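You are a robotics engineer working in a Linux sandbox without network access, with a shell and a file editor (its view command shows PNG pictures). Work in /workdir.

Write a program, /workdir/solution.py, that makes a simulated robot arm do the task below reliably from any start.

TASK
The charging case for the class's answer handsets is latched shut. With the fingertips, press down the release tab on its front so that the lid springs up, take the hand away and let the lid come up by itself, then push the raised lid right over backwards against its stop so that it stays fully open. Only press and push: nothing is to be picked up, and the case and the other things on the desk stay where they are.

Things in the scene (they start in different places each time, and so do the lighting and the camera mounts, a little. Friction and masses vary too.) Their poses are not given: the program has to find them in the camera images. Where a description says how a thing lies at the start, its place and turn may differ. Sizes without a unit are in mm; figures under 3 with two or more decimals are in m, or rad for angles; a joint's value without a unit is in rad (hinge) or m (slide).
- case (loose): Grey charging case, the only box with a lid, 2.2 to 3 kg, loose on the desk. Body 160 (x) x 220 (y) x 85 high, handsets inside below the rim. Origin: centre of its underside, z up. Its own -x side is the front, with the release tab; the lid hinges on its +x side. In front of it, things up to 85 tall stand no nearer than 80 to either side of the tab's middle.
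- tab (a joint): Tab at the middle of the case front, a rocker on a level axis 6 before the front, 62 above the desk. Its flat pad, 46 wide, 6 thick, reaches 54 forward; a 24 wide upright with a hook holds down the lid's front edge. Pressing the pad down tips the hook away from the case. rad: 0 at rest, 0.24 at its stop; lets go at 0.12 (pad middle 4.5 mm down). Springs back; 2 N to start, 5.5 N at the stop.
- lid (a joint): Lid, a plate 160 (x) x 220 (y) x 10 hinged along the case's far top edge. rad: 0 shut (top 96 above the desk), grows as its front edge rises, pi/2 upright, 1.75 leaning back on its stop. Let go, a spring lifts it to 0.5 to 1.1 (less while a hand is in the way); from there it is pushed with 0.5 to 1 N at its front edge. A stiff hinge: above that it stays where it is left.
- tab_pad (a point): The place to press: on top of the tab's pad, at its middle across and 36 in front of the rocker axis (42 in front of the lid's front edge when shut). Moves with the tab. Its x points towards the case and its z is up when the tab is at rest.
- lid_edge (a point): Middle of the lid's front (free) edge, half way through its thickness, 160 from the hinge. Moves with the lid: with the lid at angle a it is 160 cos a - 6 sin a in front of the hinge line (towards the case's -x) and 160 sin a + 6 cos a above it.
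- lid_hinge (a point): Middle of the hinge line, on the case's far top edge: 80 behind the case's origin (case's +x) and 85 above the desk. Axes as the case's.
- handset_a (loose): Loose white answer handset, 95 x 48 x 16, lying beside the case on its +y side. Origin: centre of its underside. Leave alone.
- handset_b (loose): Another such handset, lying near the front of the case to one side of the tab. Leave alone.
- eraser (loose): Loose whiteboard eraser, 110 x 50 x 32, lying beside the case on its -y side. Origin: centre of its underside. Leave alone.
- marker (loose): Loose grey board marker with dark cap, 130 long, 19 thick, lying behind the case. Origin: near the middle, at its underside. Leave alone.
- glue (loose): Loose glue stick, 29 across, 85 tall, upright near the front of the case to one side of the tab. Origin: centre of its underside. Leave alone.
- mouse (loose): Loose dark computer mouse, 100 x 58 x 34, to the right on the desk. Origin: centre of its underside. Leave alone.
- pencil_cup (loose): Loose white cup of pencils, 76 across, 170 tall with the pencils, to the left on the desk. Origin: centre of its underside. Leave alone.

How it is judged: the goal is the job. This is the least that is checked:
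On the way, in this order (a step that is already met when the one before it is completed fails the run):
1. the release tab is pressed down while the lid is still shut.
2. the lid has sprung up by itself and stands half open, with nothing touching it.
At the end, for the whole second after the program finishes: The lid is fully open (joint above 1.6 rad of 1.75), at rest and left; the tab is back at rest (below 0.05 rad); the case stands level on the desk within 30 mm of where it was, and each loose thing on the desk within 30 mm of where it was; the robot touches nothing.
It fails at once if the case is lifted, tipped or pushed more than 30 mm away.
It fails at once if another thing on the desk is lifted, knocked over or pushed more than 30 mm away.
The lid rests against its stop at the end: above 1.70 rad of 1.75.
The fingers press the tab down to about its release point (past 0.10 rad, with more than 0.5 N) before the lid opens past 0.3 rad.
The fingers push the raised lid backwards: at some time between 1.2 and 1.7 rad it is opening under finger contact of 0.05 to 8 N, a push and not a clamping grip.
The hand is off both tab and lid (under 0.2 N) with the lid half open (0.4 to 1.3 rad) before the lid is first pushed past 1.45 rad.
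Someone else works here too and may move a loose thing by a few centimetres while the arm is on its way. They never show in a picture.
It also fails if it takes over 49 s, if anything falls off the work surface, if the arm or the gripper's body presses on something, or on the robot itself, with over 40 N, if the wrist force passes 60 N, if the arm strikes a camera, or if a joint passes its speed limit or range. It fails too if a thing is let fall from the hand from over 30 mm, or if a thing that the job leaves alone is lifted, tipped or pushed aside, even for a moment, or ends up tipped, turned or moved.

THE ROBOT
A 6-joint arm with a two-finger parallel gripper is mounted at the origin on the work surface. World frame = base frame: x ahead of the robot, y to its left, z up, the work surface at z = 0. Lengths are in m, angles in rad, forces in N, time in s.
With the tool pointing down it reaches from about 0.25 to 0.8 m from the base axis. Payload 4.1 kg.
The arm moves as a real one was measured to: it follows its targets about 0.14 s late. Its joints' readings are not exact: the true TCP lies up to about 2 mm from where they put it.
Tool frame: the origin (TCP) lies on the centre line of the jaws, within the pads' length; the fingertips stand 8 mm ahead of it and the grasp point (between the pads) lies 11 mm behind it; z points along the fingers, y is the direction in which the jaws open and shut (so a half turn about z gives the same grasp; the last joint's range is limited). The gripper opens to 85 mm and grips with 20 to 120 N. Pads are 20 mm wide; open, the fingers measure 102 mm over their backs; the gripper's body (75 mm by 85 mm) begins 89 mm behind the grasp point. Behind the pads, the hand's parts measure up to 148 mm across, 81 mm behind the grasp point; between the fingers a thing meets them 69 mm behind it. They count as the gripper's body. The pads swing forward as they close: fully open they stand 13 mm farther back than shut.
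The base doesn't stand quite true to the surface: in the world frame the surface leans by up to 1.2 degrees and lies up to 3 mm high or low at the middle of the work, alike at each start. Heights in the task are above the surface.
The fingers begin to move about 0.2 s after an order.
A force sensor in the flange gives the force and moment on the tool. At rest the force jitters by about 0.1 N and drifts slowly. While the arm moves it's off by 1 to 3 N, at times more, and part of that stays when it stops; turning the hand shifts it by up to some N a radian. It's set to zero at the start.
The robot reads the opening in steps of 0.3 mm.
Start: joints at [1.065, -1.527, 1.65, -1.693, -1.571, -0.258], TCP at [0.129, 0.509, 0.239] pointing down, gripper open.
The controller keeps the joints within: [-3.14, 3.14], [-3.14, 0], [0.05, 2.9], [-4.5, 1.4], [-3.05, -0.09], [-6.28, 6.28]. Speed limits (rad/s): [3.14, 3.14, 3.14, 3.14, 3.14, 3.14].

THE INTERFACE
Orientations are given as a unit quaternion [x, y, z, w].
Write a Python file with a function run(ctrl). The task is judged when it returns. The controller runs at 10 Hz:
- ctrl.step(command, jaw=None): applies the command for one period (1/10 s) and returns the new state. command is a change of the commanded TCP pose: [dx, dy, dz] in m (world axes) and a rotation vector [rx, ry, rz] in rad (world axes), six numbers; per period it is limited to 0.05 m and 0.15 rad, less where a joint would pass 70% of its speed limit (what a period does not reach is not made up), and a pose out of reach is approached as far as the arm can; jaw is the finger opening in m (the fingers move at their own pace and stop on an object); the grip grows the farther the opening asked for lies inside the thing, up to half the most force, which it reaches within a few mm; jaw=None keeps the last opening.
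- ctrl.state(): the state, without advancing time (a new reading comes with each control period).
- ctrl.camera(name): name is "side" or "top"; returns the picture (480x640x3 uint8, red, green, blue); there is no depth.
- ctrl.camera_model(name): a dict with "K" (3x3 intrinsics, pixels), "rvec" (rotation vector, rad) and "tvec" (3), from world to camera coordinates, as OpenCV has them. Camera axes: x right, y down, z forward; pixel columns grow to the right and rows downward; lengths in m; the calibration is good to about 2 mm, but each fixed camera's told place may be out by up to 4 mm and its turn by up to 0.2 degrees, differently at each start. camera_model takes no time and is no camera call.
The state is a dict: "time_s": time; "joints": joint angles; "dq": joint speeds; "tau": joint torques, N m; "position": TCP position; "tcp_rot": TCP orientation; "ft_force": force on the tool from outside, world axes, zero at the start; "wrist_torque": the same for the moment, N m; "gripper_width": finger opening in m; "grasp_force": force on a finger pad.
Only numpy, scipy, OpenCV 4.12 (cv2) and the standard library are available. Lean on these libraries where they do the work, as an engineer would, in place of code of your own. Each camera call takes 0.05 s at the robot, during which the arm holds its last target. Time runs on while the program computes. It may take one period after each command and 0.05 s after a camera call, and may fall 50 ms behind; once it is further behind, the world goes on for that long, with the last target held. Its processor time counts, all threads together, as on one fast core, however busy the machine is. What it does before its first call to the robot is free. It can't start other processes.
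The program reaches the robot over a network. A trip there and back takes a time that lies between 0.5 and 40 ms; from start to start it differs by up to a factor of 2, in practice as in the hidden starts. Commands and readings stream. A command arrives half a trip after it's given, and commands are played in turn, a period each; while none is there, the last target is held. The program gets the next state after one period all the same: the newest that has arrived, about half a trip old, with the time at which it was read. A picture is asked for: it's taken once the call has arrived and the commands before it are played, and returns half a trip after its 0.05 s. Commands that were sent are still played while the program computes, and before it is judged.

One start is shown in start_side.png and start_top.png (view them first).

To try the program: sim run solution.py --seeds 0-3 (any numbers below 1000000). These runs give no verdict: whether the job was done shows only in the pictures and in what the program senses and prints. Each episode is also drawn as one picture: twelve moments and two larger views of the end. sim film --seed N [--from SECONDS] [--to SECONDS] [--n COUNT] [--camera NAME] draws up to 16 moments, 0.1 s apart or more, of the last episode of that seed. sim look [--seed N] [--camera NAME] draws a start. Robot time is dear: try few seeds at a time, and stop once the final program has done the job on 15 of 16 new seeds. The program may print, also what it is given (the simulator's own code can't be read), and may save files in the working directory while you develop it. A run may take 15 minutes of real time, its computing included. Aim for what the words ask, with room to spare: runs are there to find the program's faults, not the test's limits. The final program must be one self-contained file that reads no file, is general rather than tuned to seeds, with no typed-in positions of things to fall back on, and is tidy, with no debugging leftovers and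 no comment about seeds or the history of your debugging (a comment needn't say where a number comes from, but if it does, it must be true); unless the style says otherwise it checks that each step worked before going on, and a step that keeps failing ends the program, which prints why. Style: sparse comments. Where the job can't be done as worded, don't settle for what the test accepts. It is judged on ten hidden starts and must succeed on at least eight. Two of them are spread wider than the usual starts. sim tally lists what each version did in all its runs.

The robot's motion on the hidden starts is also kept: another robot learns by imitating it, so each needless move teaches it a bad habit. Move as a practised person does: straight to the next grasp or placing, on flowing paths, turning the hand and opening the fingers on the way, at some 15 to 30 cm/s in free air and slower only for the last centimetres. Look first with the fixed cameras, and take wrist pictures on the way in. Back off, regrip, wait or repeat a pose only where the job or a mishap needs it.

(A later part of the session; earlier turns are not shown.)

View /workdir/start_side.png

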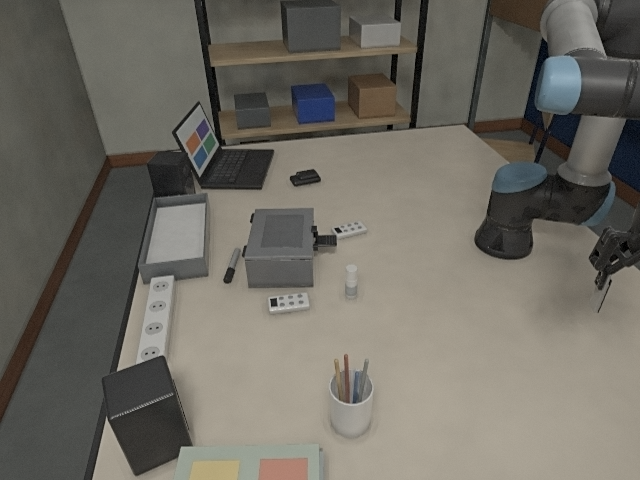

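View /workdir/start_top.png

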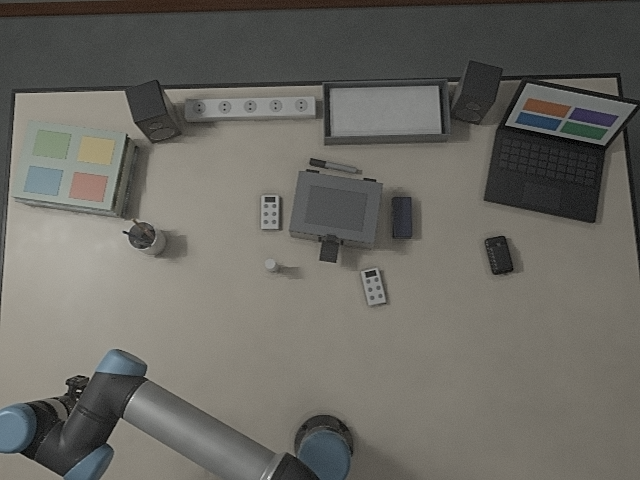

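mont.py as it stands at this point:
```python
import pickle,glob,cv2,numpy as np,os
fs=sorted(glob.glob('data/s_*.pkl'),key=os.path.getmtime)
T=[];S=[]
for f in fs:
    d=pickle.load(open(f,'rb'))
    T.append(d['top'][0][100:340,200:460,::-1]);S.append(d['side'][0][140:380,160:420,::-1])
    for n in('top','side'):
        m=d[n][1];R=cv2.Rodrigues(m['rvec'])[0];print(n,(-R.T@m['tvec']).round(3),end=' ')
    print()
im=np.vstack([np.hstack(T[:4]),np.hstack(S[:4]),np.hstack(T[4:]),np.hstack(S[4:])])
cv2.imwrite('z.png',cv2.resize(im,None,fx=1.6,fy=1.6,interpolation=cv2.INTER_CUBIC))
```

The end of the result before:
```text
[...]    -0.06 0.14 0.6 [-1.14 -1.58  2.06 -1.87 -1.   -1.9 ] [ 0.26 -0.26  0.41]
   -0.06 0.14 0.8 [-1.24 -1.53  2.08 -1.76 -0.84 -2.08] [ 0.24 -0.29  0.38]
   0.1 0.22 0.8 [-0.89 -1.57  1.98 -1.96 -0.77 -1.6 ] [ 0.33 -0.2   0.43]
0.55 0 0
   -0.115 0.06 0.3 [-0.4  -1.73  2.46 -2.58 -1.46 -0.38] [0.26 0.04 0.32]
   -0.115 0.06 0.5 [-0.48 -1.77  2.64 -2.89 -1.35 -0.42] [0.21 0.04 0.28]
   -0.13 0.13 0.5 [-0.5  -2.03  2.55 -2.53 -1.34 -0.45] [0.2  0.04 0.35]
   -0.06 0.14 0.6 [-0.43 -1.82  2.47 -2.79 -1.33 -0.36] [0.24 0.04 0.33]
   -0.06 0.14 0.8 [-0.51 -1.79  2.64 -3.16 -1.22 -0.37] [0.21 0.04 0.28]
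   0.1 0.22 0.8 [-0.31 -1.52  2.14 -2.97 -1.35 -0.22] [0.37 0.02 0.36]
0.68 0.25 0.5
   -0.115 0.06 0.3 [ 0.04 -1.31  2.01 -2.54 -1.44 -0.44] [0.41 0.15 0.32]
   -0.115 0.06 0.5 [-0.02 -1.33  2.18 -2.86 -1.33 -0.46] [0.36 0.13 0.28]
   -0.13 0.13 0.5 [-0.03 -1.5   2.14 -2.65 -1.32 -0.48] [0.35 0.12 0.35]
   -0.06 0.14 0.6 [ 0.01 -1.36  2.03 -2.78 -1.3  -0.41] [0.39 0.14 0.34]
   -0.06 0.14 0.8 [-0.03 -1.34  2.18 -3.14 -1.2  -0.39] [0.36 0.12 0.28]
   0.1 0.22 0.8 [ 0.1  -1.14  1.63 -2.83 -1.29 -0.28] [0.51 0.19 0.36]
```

```bash
cd /workdir; cat > solution.py <<'E'
"""Unlatch the charging case with the fingertips and push its lid over against the stop."""
import cv2
import numpy as np
from scipy.interpolate import make_interp_spline
from scipy.optimize import minimize
from scipy.spatial.transform import Rotation

DT = 0.1
TIP = 0.008                     # fingertips ahead of the TCP
FINGER_HALF = 0.010

# Case frame: x from the tab to the hinge, z up from the desk. A pose is (x, y, z, yaw).
HALF_X, HALF_Y, LID_TOP = 0.080, 0.110, 0.096
PANEL_X, PANEL_Y = 0.050, 0.075
HINGE = np.array([0.080, 0.0, 0.085])
LID_LENGTH, LID_UNDER, LID_OVER = 0.160, 0.001, 0.011
LID_STOP = 1.75
PAD_X, PAD_END, PAD_HALF, PAD_TOP = -0.122, -0.140, 0.023, 0.065

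PRESS_TILT, PUSH_TILT = 0.25, 0.65


class Failure(Exception):
    pass


def to_world(pose, points):
    c, s = np.cos(pose[3]), np.sin(pose[3])
    return np.asarray(points) @ np.array([[c, s, 0], [-s, c, 0], [0, 0, 1]]) + pose[:3]


def to_case(pose, point):
    return to_world(np.array([0, 0, 0, -pose[3]]), point - pose[:3])


def lid_point(angle, along, across, off):
    """Point of the lid, `along` from the hinge and `off` towards its outer face."""
    c, s = np.cos(angle), np.sin(angle)
    return HINGE + [off * s - along * c, across, along * s + off * c]


def outline(x0, x1, half_y, z):
    corners = [(x0, half_y, z), (x1, half_y, z), (x1, -half_y, z), (x0, -half_y, z)]
    return list(zip(corners, corners[1:] + corners[:1]))


def pieces(edges, length=0.04, samples=8):
    """Cut edges into short pieces: an array [piece, sample, xyz]."""
    out = []
    for a, b in np.array(edges):
        n = max(1, round(np.linalg.norm(b - a) / length))
        out.append(np.linspace(a, b, n * samples + 2)[1:-1].reshape(n, samples, 3))
    return np.concatenate(out)


SHUT_LID = (outline(-HALF_X, HALF_X, HALF_Y, LID_TOP)
            + outline(-PANEL_X, PANEL_X, PANEL_Y, LID_TOP))
SHUT_CASE = pieces(SHUT_LID + outline(-0.095, PAD_END, PAD_HALF, PAD_TOP)[:3])


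class View:
    """One picture, with its camera model and brightness gradients."""

    def __init__(self, ctrl, name):
        model = ctrl.camera_model(name)
        rot, shift = cv2.Rodrigues(np.asarray(model["rvec"]))[0], np.ravel(model["tvec"])
        self.matrix = model["K"] @ np.c_[rot, shift]
        self.eye = -rot.T @ shift
        grey = cv2.cvtColor(ctrl.camera(name), cv2.COLOR_RGB2GRAY).astype(np.float32)
        self.light = np.log(grey + 10)
        smooth = cv2.GaussianBlur(self.light, (0, 0), 0.8)
        self.gradient = np.dstack([cv2.Sobel(smooth, -1, 1, 0), cv2.Sobel(smooth, -1, 0, 1)]) / 8

    def edge_score(self, points):
        """Per piece, how clearly the picture has an edge along it."""
        h = points @ self.matrix[:, :3].T + self.matrix[:, 3]
        pixels = (h[..., :2] / h[..., 2:]).astype(np.float32)
        g = cv2.remap(self.gradient, pixels, None, cv2.INTER_CUBIC).mean(axis=1)
        d = pixels[:, -1] - pixels[:, 0]
        across = (g[:, 0] * d[:, 1] - g[:, 1] * d[:, 0]) / (np.hypot(*d.T) + 1e-6)
        return np.log1p(np.abs(across) / 0.015)

    def edge_field(self, origin, cell, size):
        """Edge directions on the plane of the shut lid, as doubled-angle complex numbers."""
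        plane = np.array([[cell, 0, origin[0]], [0, cell, origin[1]], [0, 0, LID_TOP], [0, 0, 1]])
        flat = cv2.warpPerspective(self.light, self.matrix @ plane, size,
                                   flags=cv2.INTER_LINEAR | cv2.WARP_INVERSE_MAP)
        flat = cv2.GaussianBlur(flat, (0, 0), 1.0)
        g = (cv2.Sobel(flat, -1, 1, 0) + 1j * cv2.Sobel(flat, -1, 0, 1)) / 8
        return g * g / (np.abs(g) ** 2 + 0.015 ** 2)


def search_case(views, low, high, yaws):
    """Best match of the shut lid's outlines with its centre between `low` and `high`."""
    cell, half = 0.003, 47
    origin = np.asarray(low) - half * cell
    size = tuple(int(n) + 2 * half + 1 for n in np.subtract(high, low) / cell)
    field = sum(v.edge_field(origin, cell, size) for v in views) / len(views)
    lines = pieces(SHUT_LID, samples=12)
    sign = np.repeat(np.where(np.ptp(lines[..., 0], axis=1) > 0.01, -1, 1), lines.shape[1])
    best, pose = -np.inf, None
    for yaw in yaws:
        xy = to_world(np.array([0, 0, 0, yaw]), lines.reshape(-1, 3))[:, :2]
        col, row = np.rint(xy / cell + half).astype(int).T
        template = np.zeros((2 * half + 1,) * 2, np.float32)
        np.add.at(template, (row, col), sign / len(sign))
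        turned = (field * np.exp(-2j * yaw)).real.astype(np.float32)
        _, score, _, at = cv2.minMaxLoc(cv2.matchTemplate(turned, template, cv2.TM_CCORR))
        if score > best:
            best, pose = score, np.r_[np.asarray(low) + np.multiply(at, cell), 0.0, yaw]
    return pose, best


def refine_case(view, pose):
    """Fit place and turn to one view's edges, at the height given."""
    unit = np.array([[0.002, 0, 0, 0], [0, 0.002, 0, 0], [0, 0, 0, 0.02]])
    fit = minimize(lambda u: -view.edge_score(to_world(pose + u @ unit, SHUT_CASE)).mean(),
                   np.zeros(3), method="Nelder-Mead",
                   options=dict(initial_simplex=np.vstack([np.zeros(3), np.eye(3)]) - 0.25,
                                xatol=0.05, fatol=0.01, maxfev=120))
    return pose + fit.x @ unit
E
cat > t1.py <<'E'
from solution import *
import pickle,glob,os,time
np.set_printoptions(precision=4,suppress=True,linewidth=160)
class C:
    def __init__(s,d):s.d=d
    def camera(s,n):return s.d[n][0]
    def camera_model(s,n):return s.d[n][1]
for f in sorted(glob.glob('data/s_*.pkl'),key=os.path.getmtime):
    c=C(pickle.load(open(f,'rb')));t=time.process_time()
    V=[View(c,n) for n in('top','side')]
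    p,s=search_case(V,(.35,-.4),(.8,.4),np.arange(-1.2,1.21,.05));t1=time.process_time()
    a,b=[refine_case(v,p) for v in V];t2=time.process_time()
    print(a,(b-a)*1000,round(s,2),round(t1-t,3),round(t2-t1,3),[round(search_case([v],p[:2]-.07,p[:2]+.07,p[3]+np.arange(-.3,.31,.05))[1],2) for v in V])
E
python3 t1.py
```

```text
[0.5768 0.1963 0.     0.1739] [ 5.5873 -7.1723  0.      5.9217] 0.57 0.063 0.007 [0.66, 0.69]
[0.5532 0.0516 0.     0.1254] [ -0.3347  -0.8477   0.     -11.6987] 0.64 0.059 0.006 [0.67, 0.6]
[ 0.5216  0.0174  0.     -0.5696] [-4.5813  0.8447  0.     10.5085] 0.62 0.057 0.007 [0.73, 0.67]
[ 0.5999 -0.1245  0.      0.2817] [-1.0947 -1.4672  0.      4.9706] 0.67 0.058 0.006 [0.67, 0.69]
[ 0.5867  0.0861  0.     -0.3869] [ 1.3643 -1.8066  0.      2.1088] 0.69 0.06 0.005 [0.71, 0.69]
[0.5311 0.1203 0.     0.1862] [ 0.4845 -2.4822  0.      6.5842] 0.66 0.07 0.008 [0.68, 0.68]
[0.6122 0.0426 0.     0.4014] [1.4224 1.3511 0.     3.5451] 0.67 0.071 0.007 [0.63, 0.72]
[ 0.5837  0.2093  0.     -0.1782] [-0.9651  0.7124  0.     -2.6563] 0.73 0.068 0.009 [0.77, 0.72]
```

```bash
cd /workdir; cp solution.py vision_part.py; cat > motion0.py <<'E'


def hand_rotation(pose, tilt):
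    return Rotation.from_euler("ZYX", [pose[3], -tilt, np.pi])


class Arm:
    def __init__(self, ctrl):
        self.ctrl = ctrl
        self.state = ctrl.state()
        self.rot = Rotation.from_quat(self.state["tcp_rot"])
        self.tip = self.state["position"] + self.rot.apply([0, 0, TIP])

    def step(self, tip=None, rot=None):
        tip = self.tip if tip is None else tip
        rot = self.rot if rot is None else rot
        shift = tip - rot.apply([0, 0, TIP]) - self.tip + self.rot.apply([0, 0, TIP])
        self.state = self.ctrl.step(np.r_[shift, (rot * self.rot.inv()).as_rotvec()], jaw=0.0)
        self.tip, self.rot = tip, rot

    def line(self, tip, rot, n):
        a, r = self.tip, self.rot
        for u in np.arange(1, n + 1) / n:
            u = u * u * (3 - 2 * u)
            self.step(a + (tip - a) * u, Rotation.from_rotvec((rot * r.inv()).as_rotvec() * u) * r)


def run(ctrl):
    V = [View(ctrl, n) for n in ("top", "side")]
    p, s = search_case(V, (.35, -.4), (.8, .4), np.arange(-1.2, 1.21, .05))
    ps = [refine_case(v, p) for v in V]
    pose = np.mean(ps, axis=0)
    ctrl.note = ps
    arm = Arm(ctrl)
    R = hand_rotation(pose, PRESS_TILT)
    arm.line(to_world(pose, [PAD_X, 0, .2]), R, 28)
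    arm.line(to_world(pose, [PAD_X, 0, .13]), R, 6)
    ctrl.camera('side'); ctrl.camera('top')
    arm.line(to_world(pose, [PAD_X, 0, .08]), R, 6)
    f0 = None
    for i in range(35):
        arm.step(arm.tip - [0, 0, .001])
        if i == 4: f0 = arm.state['ft_force']
        if i > 4 and arm.state['ft_force'][2] - f0[2] > 6: break
    ctrl.camera('side')
    arm.line(to_world(pose, [-.13, 0, .125]), hand_rotation(pose, .45), 6)
    for i in range(5):
        ctrl.camera('side'); arm.step(); arm.step()
    ctrl.camera('top')
    R = hand_rotation(pose, PUSH_TILT)
    arm.line(to_world(pose, lid_point(.25, .14, 0, -.008)), R, 8)
    for k, a in enumerate(np.arange(.3, 1.61, .05)):
        arm.step(to_world(pose, lid_point(a, .14, 0, -.008)))
        if k % 6 == 5: ctrl.camera('side')
    for i in range(40):
        a += .007
        arm.step(to_world(pose, lid_point(a, .14, 0, -.008)))
        if i == 6: f0 = arm.state['ft_force']
        if i > 6 and np.linalg.norm(arm.state['ft_force'] - f0) > 3: break
    ctrl.camera('side')
    arm.line(to_world(pose, [-.03, 0, .28]), R, 8)
    arm.step(); arm.step()
    ctrl.camera('side'); ctrl.camera('top')
E
cat > wrap.py <<'E'


_run = run
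def run(ctrl):
    import pickle, time
    class Rec:
        def __init__(s): s.log=[]; s.pics=[]; s.note=None
        def state(s): return ctrl.state()
        def camera_model(s,n): return ctrl.camera_model(n)
        def camera(s,n):
            im=ctrl.camera(n); s.pics.append((n,len(s.log),im,ctrl.camera_model(n))); return im
        def step(s,c,jaw=None):
            st=ctrl.step(c,jaw=jaw); s.log.append((np.array(c),st)); return st
    r=Rec()
    try: _run(r)
    finally:
        f='/workdir/data/r_%d.pkl'%(time.time()*1000)
        pickle.dump(dict(log=r.log,pics=r.pics,note=r.note),open(f,'wb')); print(f)
E
cat vision_part.py motion0.py wrap.py > dev.py; sim run dev.py --seeds 0,2 || sim run dev.py --seeds 1-2
```

```text
seed 0: ran (17.92 s, 0.05 s of it while the program computed)
  peaks (forces smoothed over 0.04 s; joint_speed as a share of its limit): {'wrist_N': 27.6, 'joint_speed': 0.25}
  printed:
    /workdir/data/r_1799217273224.pkl
seed 2: ran (17.37 s, 0.07 s of it while the program computed)
  peaks (forces smoothed over 0.04 s; joint_speed as a share of its limit): {'wrist_N': 26.52, 'joint_speed': 0.29}
  printed:
    /workdir/data/r_1799217276849.pkl
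seed 0 drawn, picture: /workdir/pics/film_10_0.png
seed 2 drawn, picture: /workdir/pics/film_10_2.png
2 run
```

View /workdir/pics/film_10_0.png

```bash
cd /workdir; cat > t2.py <<'E'
from solution import *
import pickle,glob,sys
np.set_printoptions(precision=1,suppress=True,linewidth=160,floatmode='fixed')
rows=[]
for f in sorted(glob.glob('data/r_*.pkl'))[-2:]:
    d=pickle.load(open(f,'rb'));pose=np.mean(d['note'],0)
    for i,(c,s) in enumerate(d['log']):
        tip=s['position']+Rotation.from_quat(s['tcp_rot']).apply([0,0,TIP]);l=to_case(pose,tip)
        a=np.arctan2(l[2]-.085,.08-l[0])+np.arctan(.008/.14)
        if i>32 or i%4==0:print(i,'%.2f'%s['time_s'],l*1000,'%.3f'%a,to_case(pose*[0,0,0,1],s['ft_force']),'*'*sum(p[1]==i for p in d['pics']))
    ims=[p[2][140:360,160:400,::-1] if p[0]=='side' else p[2][100:320,180:420,::-1] for p in d['pics'][2:]]
    ims=ims[:3]+ims[3:5]+ims[7:]
    ims+=[ims[0]*0]*(14-len(ims));rows+=[np.hstack(ims[:7]),np.hstack(ims[7:14])]
cv2.imwrite('z.png',cv2.resize(np.vstack(rows),None,fx=1.2,fy=1.2,interpolation=cv2.INTER_CUBIC))
E
python3 t2.py
```

View /workdir/z.png

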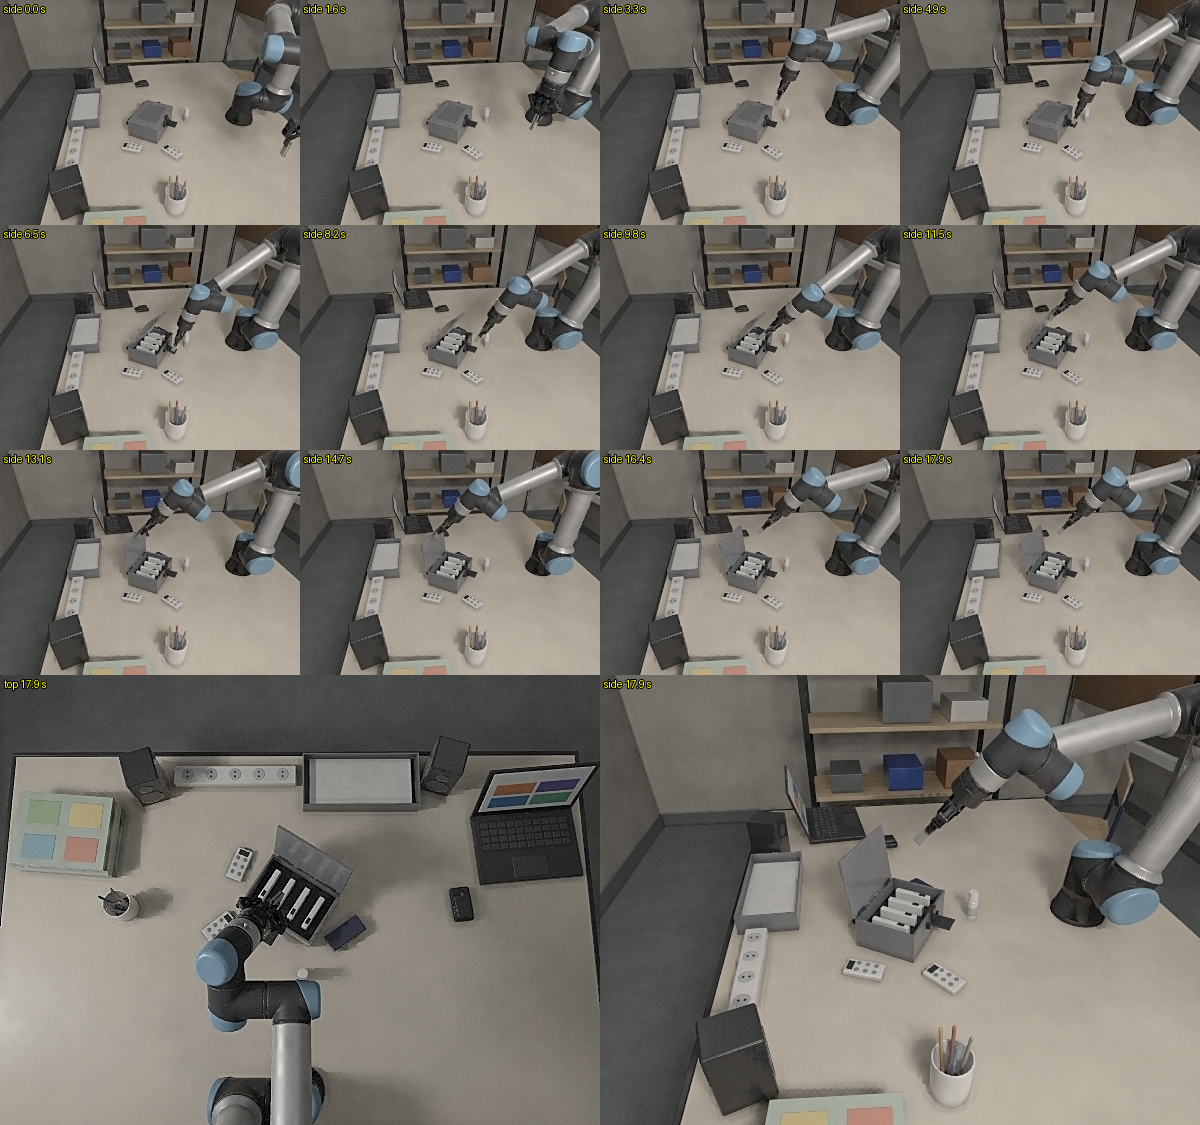

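```text
0 0.28 [-592.5  206.1  231.1] 0.271 [ 0.3 -0.3  0.1] **
4 0.68 [-571.0  196.7  229.7] 0.276 [-1.7  0.2  0.2] 
8 1.08 [-507.9  169.4  225.7] 0.292 [0.9 1.8 0.8] 
12 1.48 [-418.2  130.4  219.8] 0.321 [4.8 1.1 1.4] 
16 1.88 [-318.6   86.9  213.1] 0.368 [ 8.3 -1.1  0.6] 
20 2.28 [-225.3   45.9  206.9] 0.437 [ 9.6 -1.8  2.1] 
24 2.68 [-154.9   14.7  202.2] 0.520 [10.0 -5.7  0.8] 
28 3.08 [-123.5    0.7  199.8] 0.571 [10.6 -5.7  2.4] 
32 3.48 [-121.8    0.2  156.0] 0.396 [ 9.8 -5.8  1.5] 
33 3.58 [-121.9    0.0  142.1] 0.333 [10.5 -6.8  1.2] 
34 3.83 [-122.0   -0.0  130.3] 0.277 [10.6 -6.7  2.4] **
35 3.92 [-121.9    0.0  127.3] 0.263 [ 9.9 -6.6  2.5] 
36 4.03 [-121.8    0.1  120.4] 0.231 [ 9.6 -6.1  2.8] 
37 4.12 [-121.8    0.1  110.1] 0.181 [11.1 -7.6  2.0] 
38 4.22 [-121.9    0.1   98.6] 0.124 [11.2 -7.2  2.3] 
39 4.33 [-122.0   -0.0   88.6] 0.075 [ 9.8 -6.9  1.3] 
40 4.42 [-122.1   -0.1   82.6] 0.045 [ 9.9 -6.8  1.5] 
41 4.53 [-122.1   -0.0   80.0] 0.032 [10.2 -6.1  2.0] 
42 4.62 [-122.0   -0.0   78.6] 0.025 [10.5 -6.9  2.1] 
43 4.72 [-122.0   -0.0   77.5] 0.020 [10.4 -6.5  2.2] 
44 4.83 [-122.0   -0.0   76.5] 0.015 [10.2 -6.7  1.8] 
45 4.92 [-122.0   -0.0   75.5] 0.010 [10.3 -6.7  2.1] 
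46 5.03 [-122.0   -0.0   74.5] 0.005 [10.2 -6.6  1.9] 
47 5.12 [-122.0    0.0   73.5] 0.000 [ 9.7 -7.1  1.9] 
48 5.22 [-122.0    0.0   72.5] -0.005 [10.6 -6.8  2.2] 
49 5.33 [-122.0    0.0   71.5] -0.010 [ 9.6 -6.8  3.5] 
50 5.42 [-122.0    0.0   70.5] -0.014 [ 9.0 -7.1  4.0] 
51 5.53 [-122.0    0.0   69.5] -0.019 [ 8.9 -7.4  4.5] 
52 5.62 [-122.0    0.0   68.5] -0.024 [ 8.2 -7.0  4.6] 
53 5.72 [-122.0    0.0   67.5] -0.029 [ 8.8 -7.3  5.0] 
54 5.83 [-122.0    0.0   66.5] -0.034 [ 8.5 -7.3  4.9] 
55 5.92 [-122.0    0.0   65.6] -0.039 [ 8.7 -7.0  5.6] 
56 6.03 [-122.0    0.0   64.6] -0.044 [ 8.6 -7.1  5.7] 
57 6.12 [-121.9    0.0   63.6] -0.048 [ 8.7 -7.2  5.6] 
58 6.22 [-121.9    0.0   62.7] -0.053 [ 9.3 -7.9  5.8] 
59 6.33 [-121.8    0.0   61.7] -0.058 [ 9.8 -8.0  6.6] 
60 6.42 [-121.7    0.0   60.8] -0.062 [10.2 -8.0  6.3] 
61 6.53 [-121.5    0.1   60.0] -0.066 [ 5.1 -9.9 16.9] 
62 6.69 [-121.3    0.4   59.8] -0.068 [ 2.8 -9.7 23.4] *
63 6.79 [-121.9    0.2   62.5] -0.054 [13.1 -6.1  4.8] 
64 6.89 [-123.1    0.0   71.3] -0.010 [12.2 -6.7  4.0] 
65 6.99 [-125.0   -0.0   84.6] 0.055 [11.0 -6.5  2.4] 
66 7.09 [-126.9    0.1   99.9] 0.129 [ 9.1 -6.4  3.5] 
67 7.19 [-128.5    0.1  113.3] 0.192 [ 9.4 -6.2  4.4] 
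68 7.37 [-129.9    0.1  123.8] 0.240 [ 9.8 -6.5  3.2] *
69 7.47 [-130.0    0.1  124.7] 0.244 [10.1 -6.8  2.9] 
70 7.63 [-130.0    0.0  125.0] 0.245 [10.3 -6.6  3.1] *
71 7.73 [-130.0   -0.0  125.0] 0.245 [10.3 -6.3  3.0] 
72 7.91 [-130.0   -0.0  125.0] 0.245 [10.3 -6.6  2.8] *
73 8.01 [-130.0   -0.0  125.0] 0.245 [10.3 -6.5  3.0] 
74 8.18 [-130.0    0.0  125.0] 0.245 [10.3 -6.3  2.9] *
75 8.28 [-130.0    0.0  125.0] 0.245 [10.4 -6.2  2.7] 
76 8.45 [-130.0    0.0  125.0] 0.245 [10.3 -6.2  3.1] *
77 8.55 [-130.0   -0.0  125.0] 0.245 [10.1 -6.5  2.7] 
78 8.72 [-129.7   -0.0  125.0] 0.246 [10.2 -6.5  3.4] *
79 8.82 [-127.4    0.1  124.7] 0.246 [ 9.1 -6.4  2.7] 
80 8.92 [-121.3    0.1  123.6] 0.246 [ 8.9 -6.9  4.4] 
81 9.02 [-111.5    0.2  121.8] 0.247 [ 9.1 -6.9  4.5] 
82 9.12 [-99.3   0.3 119.5] 0.247 [ 9.1 -7.6  4.7] 
83 9.22 [-86.5   0.3 117.1] 0.248 [ 9.4 -7.9  3.4] 
84 9.32 [-74.6   0.2 114.9] 0.248 [ 9.5 -6.6  3.8] 
85 9.42 [-65.3   0.1 113.1] 0.248 [ 9.5 -6.8  4.9] 
86 9.52 [-60.1  -0.1 112.5] 0.251 [ 8.9 -6.8  3.4] 
87 9.62 [-57.3  -0.1 116.2] 0.281 [10.0 -6.2  4.6] 
88 9.72 [-55.2   0.0 122.4] 0.327 [ 8.8 -7.2  3.8] 
89 9.82 [-53.0   0.0 129.0] 0.377 [ 9.5 -6.4  4.0] 
90 9.92 [-50.6   0.0 135.6] 0.427 [ 8.8 -6.3  4.1] 
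91 10.02 [-47.9   0.0 142.1] 0.477 [ 8.2 -6.4  3.6] 
92 10.19 [-43.8   0.0 150.6] 0.544 [ 8.6 -5.9  4.4] *
93 10.29 [-41.3   0.0 155.1] 0.581 [ 9.3 -7.0  4.5] 
94 10.39 [-37.9   0.0 160.6] 0.628 [ 8.9 -6.3  3.8] 
95 10.49 [-34.0   0.0 166.4] 0.677 [ 9.5 -7.0  4.3] 
96 10.59 [-29.8   0.0 172.0] 0.727 [ 9.2 -6.3  4.9] 
97 10.69 [-25.3   0.0 177.3] 0.777 [ 9.9 -6.4  5.4] 
98 10.86 [-19.1   0.0 184.2] 0.843 [ 8.8 -7.0  4.3] *
99 10.96 [-15.2   0.0 187.8] 0.880 [ 9.5 -6.2  3.7] 
100 11.06 [-10.3   0.0 192.1] 0.927 [ 9.4 -6.3  4.5] 
101 11.16 [ -4.9   0.0 196.4] 0.977 [ 7.9 -6.6  3.8] 
102 11.26 [  0.7   0.0 200.5] 1.026 [ 8.8 -7.5  4.5] 
103 11.36 [  6.6   0.0 204.3] 1.076 [ 8.7 -7.1  4.3] 
104 11.53 [ 14.8  -0.0 209.0] 1.144 [ 8.5 -6.9  4.2] *
105 11.63 [ 19.4   0.0 211.3] 1.181 [ 8.7 -7.2  5.3] 
106 11.73 [ 25.4   0.0 214.0] 1.227 [10.0 -6.7  4.5] 
107 11.83 [ 31.8   0.0 216.5] 1.276 [ 8.6 -7.2  4.0] 
108 11.93 [ 38.4   0.0 218.7] 1.326 [10.0 -6.5  4.4] 
109 12.03 [ 45.1   0.0 220.7] 1.376 [ 8.9 -7.4  3.6] 
110 12.20 [ 54.1  -0.0 222.7] 1.442 [ 8.7 -6.8  4.6] *
111 12.30 [ 59.4   0.0 223.5] 1.480 [ 7.8 -6.5  3.9] 
112 12.40 [ 65.9   0.0 224.4] 1.527 [ 7.5 -6.8  3.7] 
113 12.50 [ 72.4   0.0 224.8] 1.573 [ 8.9 -5.9  4.3] 
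114 12.60 [ 75.8  -0.0 225.0] 1.598 [ 8.9 -5.9  4.6] 
115 12.70 [ 77.4  -0.0 225.1] 1.609 [ 8.7 -6.7  4.2] 
116 12.80 [ 78.5  -0.0 225.1] 1.617 [ 8.3 -6.3  4.4] 
117 12.90 [ 79.5  -0.0 225.1] 1.624 [ 8.5 -6.4  4.3] 
118 13.00 [ 80.5  -0.0 225.1] 1.631 [ 8.9 -6.8  4.3] 
119 13.10 [ 81.5  -0.0 225.1] 1.638 [ 8.6 -6.3  4.1] 
120 13.20 [ 82.4  -0.0 225.1] 1.645 [ 8.5 -6.5  4.7] 
121 13.30 [ 83.4  -0.0 225.1] 1.652 [ 8.8 -6.9  3.8] 
122 13.40 [ 84.4  -0.0 225.0] 1.659 [ 8.3 -6.8  4.3] 
123 13.50 [ 85.4   0.0 225.0] 1.666 [ 8.1 -6.7  4.3] 
124 13.60 [ 86.4   0.0 225.0] 1.673 [ 8.2 -6.9  4.1] 
125 13.70 [ 87.3  -0.0 224.9] 1.680 [ 8.5 -6.7  4.2] 
126 13.80 [ 88.3   0.0 224.9] 1.687 [ 8.4 -7.2  4.5] 
127 13.90 [ 89.3  -0.0 224.8] 1.694 [ 8.2 -6.9  4.6] 
128 14.00 [ 90.3   0.0 224.7] 1.701 [ 8.1 -6.4  4.7] 
129 14.10 [ 91.3  -0.0 224.7] 1.708 [ 7.9 -6.6  4.9] 
130 14.20 [ 92.2   0.0 224.6] 1.715 [ 8.3 -6.4  4.4] 
131 14.30 [ 93.2  -0.0 224.5] 1.722 [ 8.2 -6.4  4.5] 
132 14.40 [ 94.2  -0.0 224.4] 1.729 [ 8.8 -6.9  4.2] 
133 14.50 [ 95.2  -0.0 224.3] 1.736 [ 8.3 -6.4  4.6] 
134 14.60 [ 96.2   0.0 224.2] 1.743 [ 8.2 -6.5  4.6] 
135 14.70 [ 97.1   0.0 224.1] 1.750 [ 8.6 -6.7  4.4] 
136 14.80 [ 98.1  -0.0 223.9] 1.757 [ 8.4 -6.9  4.4] 
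137 14.90 [ 99.1  -0.0 223.8] 1.764 [ 8.3 -7.1  4.2] 
138 15.00 [100.0  -0.0 223.7] 1.771 [ 8.3 -6.9  4.1] 
139 15.10 [101.0   0.0 223.5] 1.778 [ 8.2 -6.3  4.7] 
140 15.20 [102.0   0.0 223.4] 1.785 [ 8.3 -7.2  4.5] 
141 15.30 [102.9  -0.0 223.2] 1.792 [ 8.4 -6.9  4.3] 
142 15.40 [103.8   0.0 223.0] 1.799 [ 2.4 -7.6  6.5] 
143 15.57 [104.5   0.1 223.0] 1.804 [ 6.7 -7.1  5.4] *
144 15.68 [100.7  -0.1 224.6] 1.775 [11.6 -6.2  3.9] 
145 15.78 [ 89.4  -0.0 229.4] 1.693 [10.6 -6.0  4.0] 
146 15.88 [ 71.2   0.1 237.3] 1.570 [10.9 -6.2  4.0] 
147 15.97 [ 48.6   0.3 247.0] 1.436 [ 9.5 -6.0  4.0] 
148 16.07 [ 24.5   0.5 257.4] 1.316 [10.4 -6.5  5.3] 
149 16.18 [  2.1   0.5 266.9] 1.223 [ 8.8 -6.8  5.3] 
150 16.27 [-15.4   0.4 274.4] 1.161 [ 9.2 -7.0  4.7] 
151 16.38 [-25.4   0.3 278.5] 1.129 [ 8.6 -7.6  4.8] 
152 16.48 [-28.9   0.2 279.8] 1.118 [ 9.3 -6.3  4.6] 
0 0.30 [-366.5  504.9  231.1] 0.373 [-0.1  0.1 -0.0] **
4 0.70 [-355.3  481.9  229.8] 0.378 [0.8 1.0 0.4] 
8 1.10 [-322.2  414.4  225.8] 0.394 [-0.2 -0.2  0.6] 
12 1.50 [-275.4  318.4  219.9] 0.420 [ 0.0 -1.4 -1.3] 
16 1.90 [-223.6  211.6  213.1] 0.457 [-2.1 -1.2  2.3] 
20 2.30 [-175.3  111.5  206.9] 0.503 [-0.3 -1.0 -0.1] 
24 2.70 [-138.9   35.6  202.2] 0.549 [-2.6 -1.4 -0.2] 
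28 3.10 [-122.7    1.6  199.8] 0.572 [-2.1 -0.8  0.0] 
32 3.50 [-121.7   -0.1  156.0] 0.396 [-2.3 -0.8  0.3] 
33 3.60 [-121.9   -0.0  142.1] 0.333 [-2.3 -1.0 -0.1] 
34 3.83 [-122.0    0.0  130.3] 0.278 [-2.5 -0.7  0.9] **
35 3.93 [-121.9   -0.0  127.3] 0.264 [-1.7 -0.7  1.2] 
36 4.03 [-121.8   -0.1  120.5] 0.231 [-1.0 -1.5  0.1] 
37 4.13 [-121.8   -0.1  110.1] 0.181 [-2.8 -1.3  0.5] 
38 4.23 [-121.8   -0.1   98.6] 0.124 [-2.4 -0.7  0.2] 
39 4.33 [-122.0   -0.0   88.6] 0.075 [-1.2 -0.9 -0.7] 
40 4.43 [-122.1    0.0   82.6] 0.045 [-2.2 -0.9 -0.2] 
41 4.53 [-122.1    0.0   80.0] 0.032 [-2.6 -0.5  0.4] 
42 4.63 [-122.0    0.0   78.6] 0.025 [-2.0 -0.9  0.5] 
43 4.73 [-122.0    0.0   77.5] 0.020 [-1.6 -1.0  0.9] 
44 4.83 [-122.0    0.0   76.5] 0.015 [-1.5 -0.8  0.4] 
45 4.93 [-122.0    0.0   75.5] 0.010 [-2.0 -1.1  0.3] 
46 5.03 [-122.0   -0.0   74.5] 0.005 [-2.5 -0.6 -0.3] 
47 5.13 [-122.0   -0.0   73.5] 0.000 [-2.1 -1.1  0.0] 
48 5.23 [-122.0    0.0   72.5] -0.005 [-2.0 -0.8  0.2] 
49 5.33 [-122.0    0.0   71.5] -0.010 [-2.2 -0.9  0.1] 
50 5.43 [-122.0   -0.0   70.5] -0.014 [-3.5 -0.3  2.6] 
51 5.53 [-122.0   -0.0   69.5] -0.019 [-4.4 -0.5  2.7] 
52 5.63 [-122.0   -0.0   68.5] -0.024 [-4.6 -0.5  3.0] 
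53 5.73 [-122.0   -0.0   67.5] -0.029 [-4.5 -0.8  3.4] 
54 5.83 [-122.0   -0.0   66.5] -0.034 [-4.7 -0.5  3.8] 
55 5.93 [-122.0   -0.0   65.5] -0.039 [-5.1 -0.7  3.7] 
56 6.03 [-122.0   -0.0   64.6] -0.044 [-4.9  0.1  4.3] 
57 6.13 [-121.9   -0.0   63.6] -0.049 [-4.4 -0.2  4.2] 
58 6.23 [-121.9   -0.0   62.6] -0.053 [-3.8 -0.3  4.5] 
59 6.33 [-121.8   -0.0   61.7] -0.058 [-3.2 -0.3  4.7] 
60 6.43 [-121.7   -0.0   60.8] -0.062 [-4.0  0.0  8.2] 
61 6.60 [-121.6   -0.1   60.4] -0.064 [-13.0   1.4  19.3] *
62 6.70 [-122.2    0.0   63.2] -0.050 [-0.5  0.0  2.2] 
63 6.80 [-123.3   -0.0   72.1] -0.006 [ 0.3 -0.4 -0.9] 
64 6.90 [-125.1   -0.0   85.5] 0.059 [-2.4 -1.1 -0.0] 
65 7.00 [-126.9   -0.1  100.6] 0.132 [-1.1 -1.3 -0.3] 
66 7.10 [-128.5   -0.1  113.6] 0.194 [-2.5 -0.6  0.7] 
67 7.27 [-129.8   -0.1  123.7] 0.240 [-2.7 -1.2  0.3] *
68 7.37 [-129.9   -0.1  124.7] 0.244 [-2.6 -0.7 -0.4] 
69 7.53 [-130.0   -0.0  125.0] 0.245 [-2.1 -1.0 -0.4] *
70 7.63 [-130.0    0.0  125.0] 0.245 [-2.3 -0.8 -0.9] 
71 7.79 [-130.0   -0.0  125.0] 0.245 [-2.3 -0.6 -0.5] *
72 7.89 [-130.0   -0.0  125.0] 0.245 [-2.2 -1.0 -0.9] 
73 8.06 [-130.0    0.0  125.0] 0.245 [-2.4 -0.9 -0.6] *
74 8.16 [-130.0    0.0  125.0] 0.245 [-2.2 -0.5 -0.8] 
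75 8.32 [-130.0    0.0  125.0] 0.245 [-2.2 -0.6 -0.7] *
76 8.43 [-130.0   -0.0  125.0] 0.245 [-2.2 -0.8 -0.4] 
77 8.59 [-129.7    0.0  125.0] 0.245 [-2.2 -0.9 -1.1] *
78 8.69 [-127.4   -0.0  124.7] 0.246 [-2.7 -1.3 -0.5] 
79 8.79 [-121.3   -0.1  123.6] 0.246 [-2.7 -1.3  0.8] 
80 8.89 [-111.4   -0.2  121.8] 0.247 [-3.1 -0.9  0.2] 
81 8.99 [-99.3  -0.2 119.6] 0.248 [-4.2 -1.0  0.6] 
82 9.09 [-86.4  -0.2 117.2] 0.248 [-3.0 -1.7 -0.4] 
83 9.19 [-74.6  -0.2 114.9] 0.248 [-1.6 -0.6 -1.4] 
84 9.29 [-65.4  -0.1 113.1] 0.248 [-1.9 -1.2 -0.6] 
85 9.39 [-60.2  -0.0 112.4] 0.250 [-2.4 -1.1 -0.8] 
86 9.49 [-57.4   0.0 116.2] 0.280 [-2.4 -1.3 -1.2] 
87 9.59 [-55.2  -0.0 122.4] 0.327 [-2.6 -1.6 -1.1] 
88 9.69 [-53.0  -0.0 129.0] 0.377 [-1.9 -1.5 -1.0] 
89 9.79 [-50.6  -0.0 135.6] 0.427 [-2.7 -1.5 -0.7] 
90 9.89 [-47.9  -0.0 142.0] 0.477 [-2.5 -1.1 -1.3] 
91 10.06 [-43.9  -0.0 150.5] 0.543 [-2.5 -1.0 -0.2] *
92 10.16 [-41.4  -0.0 155.0] 0.580 [-2.7 -0.7 -0.8] 
93 10.26 [-37.9  -0.0 160.7] 0.628 [-2.7 -1.7 -0.3] 
94 10.36 [-34.0  -0.0 166.4] 0.677 [-2.4 -1.6 -0.6] 
95 10.46 [-29.8  -0.0 171.9] 0.726 [-2.7 -1.0 -0.5] 
96 10.56 [-25.3  -0.0 177.3] 0.777 [-2.4 -1.0 -1.0] 
97 10.72 [-19.1  -0.0 184.1] 0.843 [-2.4 -0.2 -1.1] *
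98 10.82 [-15.3  -0.0 187.8] 0.880 [-2.9 -1.4 -0.9] 
99 10.93 [-10.3  -0.0 192.1] 0.927 [-2.6 -1.4 -0.3] 
100 11.03 [ -4.9  -0.0 196.4] 0.977 [-2.9 -1.0 -0.3] 
101 11.12 [  0.7  -0.0 200.5] 1.026 [-3.0 -0.6 -0.4] 
102 11.22 [  6.6  -0.0 204.3] 1.076 [-2.6 -1.3 -0.5] 
103 11.39 [ 14.6  -0.0 208.9] 1.142 [-3.7 -1.6 -1.2] *
104 11.49 [ 19.4  -0.0 211.3] 1.180 [-3.2 -1.2 -1.5] 
105 11.59 [ 25.4  -0.0 214.0] 1.227 [-2.4 -0.7 -1.5] 
106 11.69 [ 31.8  -0.0 216.5] 1.276 [-3.1 -1.1 -1.3] 
107 11.79 [ 38.4  -0.0 218.8] 1.326 [-2.9 -0.9 -0.1] 
108 11.89 [ 45.1  -0.0 220.7] 1.376 [-3.1 -1.4 -0.8] 
109 12.06 [ 54.1  -0.0 222.7] 1.442 [-3.3 -1.0 -1.3] *
110 12.16 [ 59.4  -0.0 223.6] 1.480 [-3.1 -0.3 -1.3] 
111 12.26 [ 65.9  -0.0 224.4] 1.527 [-2.8 -1.5 -1.0] 
112 12.36 [ 72.4  -0.0 224.9] 1.573 [-2.5 -0.4 -0.6] 
113 12.46 [ 75.7  -0.0 225.0] 1.598 [-2.5 -1.4 -0.8] 
114 12.56 [ 77.3   0.0 225.1] 1.609 [-3.2 -1.1 -0.8] 
115 12.66 [ 78.5   0.0 225.1] 1.617 [-3.2 -1.2 -0.6] 
116 12.76 [ 79.5   0.0 225.1] 1.624 [-3.2 -1.3 -0.5] 
117 12.86 [ 80.5   0.0 225.1] 1.631 [-3.2 -0.8 -0.7] 
118 12.96 [ 81.5   0.0 225.1] 1.638 [-2.7 -1.2 -0.8] 
119 13.06 [ 82.4   0.0 225.1] 1.645 [-3.0 -1.0 -0.9] 
120 13.16 [ 83.4   0.0 225.1] 1.652 [-3.2 -0.9 -0.9] 
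121 13.26 [ 84.4   0.0 225.0] 1.659 [-3.2 -0.3 -0.6] 
122 13.36 [ 85.4   0.0 225.0] 1.666 [-3.2 -1.0 -0.8] 
123 13.46 [ 86.4   0.0 225.0] 1.673 [-3.3 -1.3 -0.6] 
124 13.56 [ 87.3   0.0 224.9] 1.680 [-3.4 -1.0 -0.7] 
125 13.66 [ 88.3   0.0 224.9] 1.687 [-2.9 -0.8 -0.7] 
126 13.76 [ 89.3   0.0 224.8] 1.694 [-3.0 -1.1 -1.1] 
127 13.86 [ 90.3   0.0 224.7] 1.701 [-2.9 -1.3 -1.3] 
128 13.96 [ 91.3   0.0 224.7] 1.708 [-2.9 -0.4 -0.7] 
129 14.06 [ 92.2   0.0 224.6] 1.715 [-3.1 -1.1 -0.8] 
130 14.16 [ 93.2   0.0 224.5] 1.722 [-2.6 -0.9 -0.5] 
131 14.26 [ 94.2   0.0 224.4] 1.729 [-3.0 -0.8 -0.8] 
132 14.36 [ 95.2   0.0 224.3] 1.736 [-3.2 -1.0 -0.7] 
133 14.46 [ 96.1   0.0 224.2] 1.743 [-3.1 -0.5 -0.8] 
134 14.56 [ 97.1   0.0 224.1] 1.750 [-3.1 -0.8 -1.1] 
135 14.66 [ 98.1   0.0 223.9] 1.757 [-2.7 -0.2 -0.5] 
136 14.76 [ 99.1   0.0 223.8] 1.764 [-3.3 -0.8 -0.8] 
137 14.86 [ 99.9   0.0 223.6] 1.770 [-11.5  -0.3   1.8] 
138 15.03 [100.6  -0.0 223.5] 1.776 [-11.1  -0.6   1.1] *
139 15.12 [ 96.9  -0.0 225.2] 1.748 [-1.2 -0.5 -0.2] 
140 15.22 [ 86.0  -0.1 230.0] 1.669 [-0.4 -0.5 -0.9] 
141 15.32 [ 68.3  -0.2 237.9] 1.551 [-2.0  0.0  0.5] 
142 15.43 [ 46.3  -0.3 247.7] 1.424 [-1.4 -0.7 -0.3] 
143 15.53 [ 22.9  -0.4 258.0] 1.309 [-3.1 -2.6 -1.1] 
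144 15.62 [  1.2  -0.4 267.4] 1.220 [-2.6 -1.5  0.6] 
145 15.72 [-15.8  -0.3 274.6] 1.160 [-2.4 -0.6  0.5] 
146 15.82 [-25.4  -0.1 278.7] 1.129 [-2.9 -0.4  0.5] 
147 15.93 [-28.8  -0.1 279.8] 1.118 [-1.9 -0.6  0.2]
```

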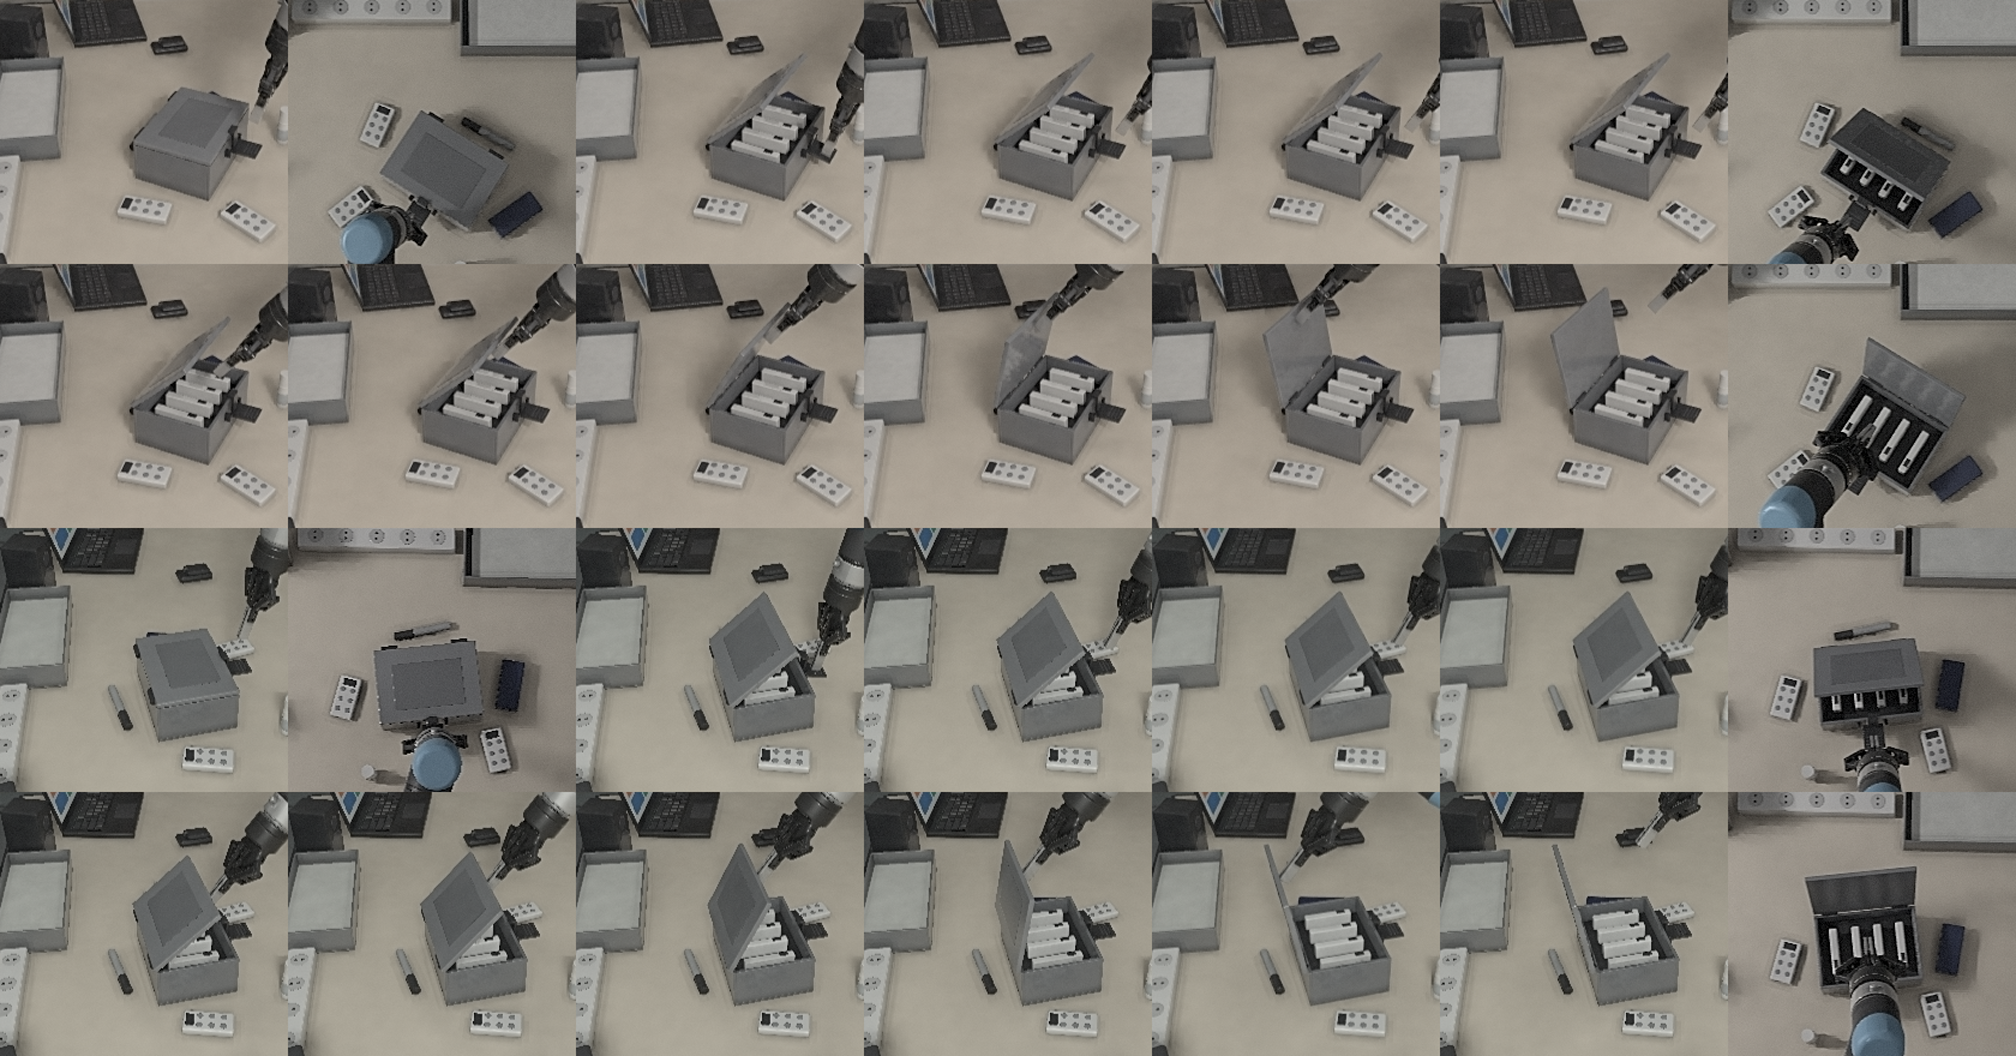

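```bash
cd /workdir; cat > lid_part.py <<'E'


def lid_edges(angle, eye):
    """Pieces of the lid's edges that can be seen from `eye`, leaving out the hinge side."""
    ahead = lid_point(angle, 1, 0, 0) - HINGE
    outward = lid_point(angle, 0, 0, 1) - HINGE
    over = (eye - HINGE) @ outward
    sees_front = (eye - HINGE) @ ahead > LID_LENGTH
    edges = []
    for off, sees_face in ((LID_OVER, over > LID_OVER), (LID_UNDER, over < LID_UNDER)):
        if sees_face or sees_front:
            edges.append([lid_point(angle, LID_LENGTH, y, off) for y in (-HALF_Y, HALF_Y)])
        for y in (-HALF_Y, HALF_Y):
            if sees_face or eye[1] / y > 1:
                edges.append([lid_point(angle, r, y, off) for r in (0.04, LID_LENGTH)])
    return pieces(edges)


def lid_angle(view, pose):
    eye = to_case(pose, view.eye)
    angles = np.arange(0, 1.9, 0.01)
    scores = [view.edge_score(to_world(pose, lid_edges(a, eye))).mean() for a in angles]
    return angles, np.array(scores)
E
cat vision_part.py lid_part.py > solution.py; cat > t3.py <<'E'
from solution import *
import pickle,glob,sys,time
class C:
    def __init__(s,p):s.p=p
    def camera(s,n):return s.p[2]
    def camera_model(s,n):return s.p[3]
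for f in sorted(glob.glob('data/r_*.pkl'))[-2:]:
    d=pickle.load(open(f,'rb'))
    for p in d['pics']:
        v=View(C(p),p[0]);t=time.process_time();a,s=lid_angle(v,d['note'][p[0]=='side']);i=s.argmax()
        o=np.where(abs(a-a[i])>.15,s,0)
        print(p[0],p[1],'%.2f %.2f | %.2f %.2f'%(a[i],s[i],a[o.argmax()],o.max()),round(time.process_time()-t,3))
E
python3 t3.py
```

```text
top 0 0.04 1.82 | 0.20 1.30 0.05
side 0 0.00 1.46 | 1.48 0.76 0.049
side 34 0.00 1.54 | 1.49 0.77 0.048
top 34 0.05 1.69 | 1.38 1.14 0.048
side 62 0.08 2.14 | 0.23 1.61 0.048
side 68 0.09 2.00 | 0.82 1.59 0.038
side 70 0.09 2.02 | 0.82 1.61 0.065
side 72 0.09 2.03 | 0.82 1.62 0.064
side 74 0.09 2.02 | 0.82 1.61 0.062
side 76 0.09 2.02 | 0.82 1.62 0.058
top 78 0.82 2.79 | 0.21 2.27 0.063
side 92 0.10 2.18 | 0.26 1.63 0.061
side 98 0.82 1.97 | 0.10 1.89 0.06
side 104 0.10 1.99 | 0.96 1.53 0.064
side 110 0.10 1.99 | 1.38 1.43 0.058
side 143 0.07 1.97 | 0.23 1.55 0.048
side 153 0.08 1.93 | 0.23 1.55 0.048
top 153 1.32 1.92 | 1.16 1.74 0.05
top 0 0.09 1.82 | 1.34 1.39 0.043
side 0 0.00 1.97 | 0.16 0.72 0.047
side 34 0.00 2.04 | 0.16 0.75 0.05
top 34 0.12 1.96 | 1.34 1.48 0.043
side 61 0.69 1.95 | 0.05 1.55 0.049
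side 67 0.70 1.87 | 0.02 1.52 0.047
side 69 0.70 1.85 | 0.01 1.46 0.05
side 71 0.70 1.84 | 0.02 1.49 0.048
side 73 0.70 1.85 | 0.02 1.52 0.049
side 75 0.70 1.86 | 0.02 1.50 0.049
top 77 0.17 2.50 | 0.73 2.26 0.042
side 91 0.72 1.67 | 0.02 1.35 0.047
side 97 0.80 1.82 | 0.01 1.19 0.047
side 103 1.11 1.69 | 0.02 1.20 0.047
side 109 1.40 1.73 | 0.01 1.25 0.048
side 138 1.78 1.92 | 0.02 1.41 0.052
side 148 1.78 2.12 | 0.01 1.40 0.064
top 148 1.78 2.78 | 0.19 2.18 0.056
```

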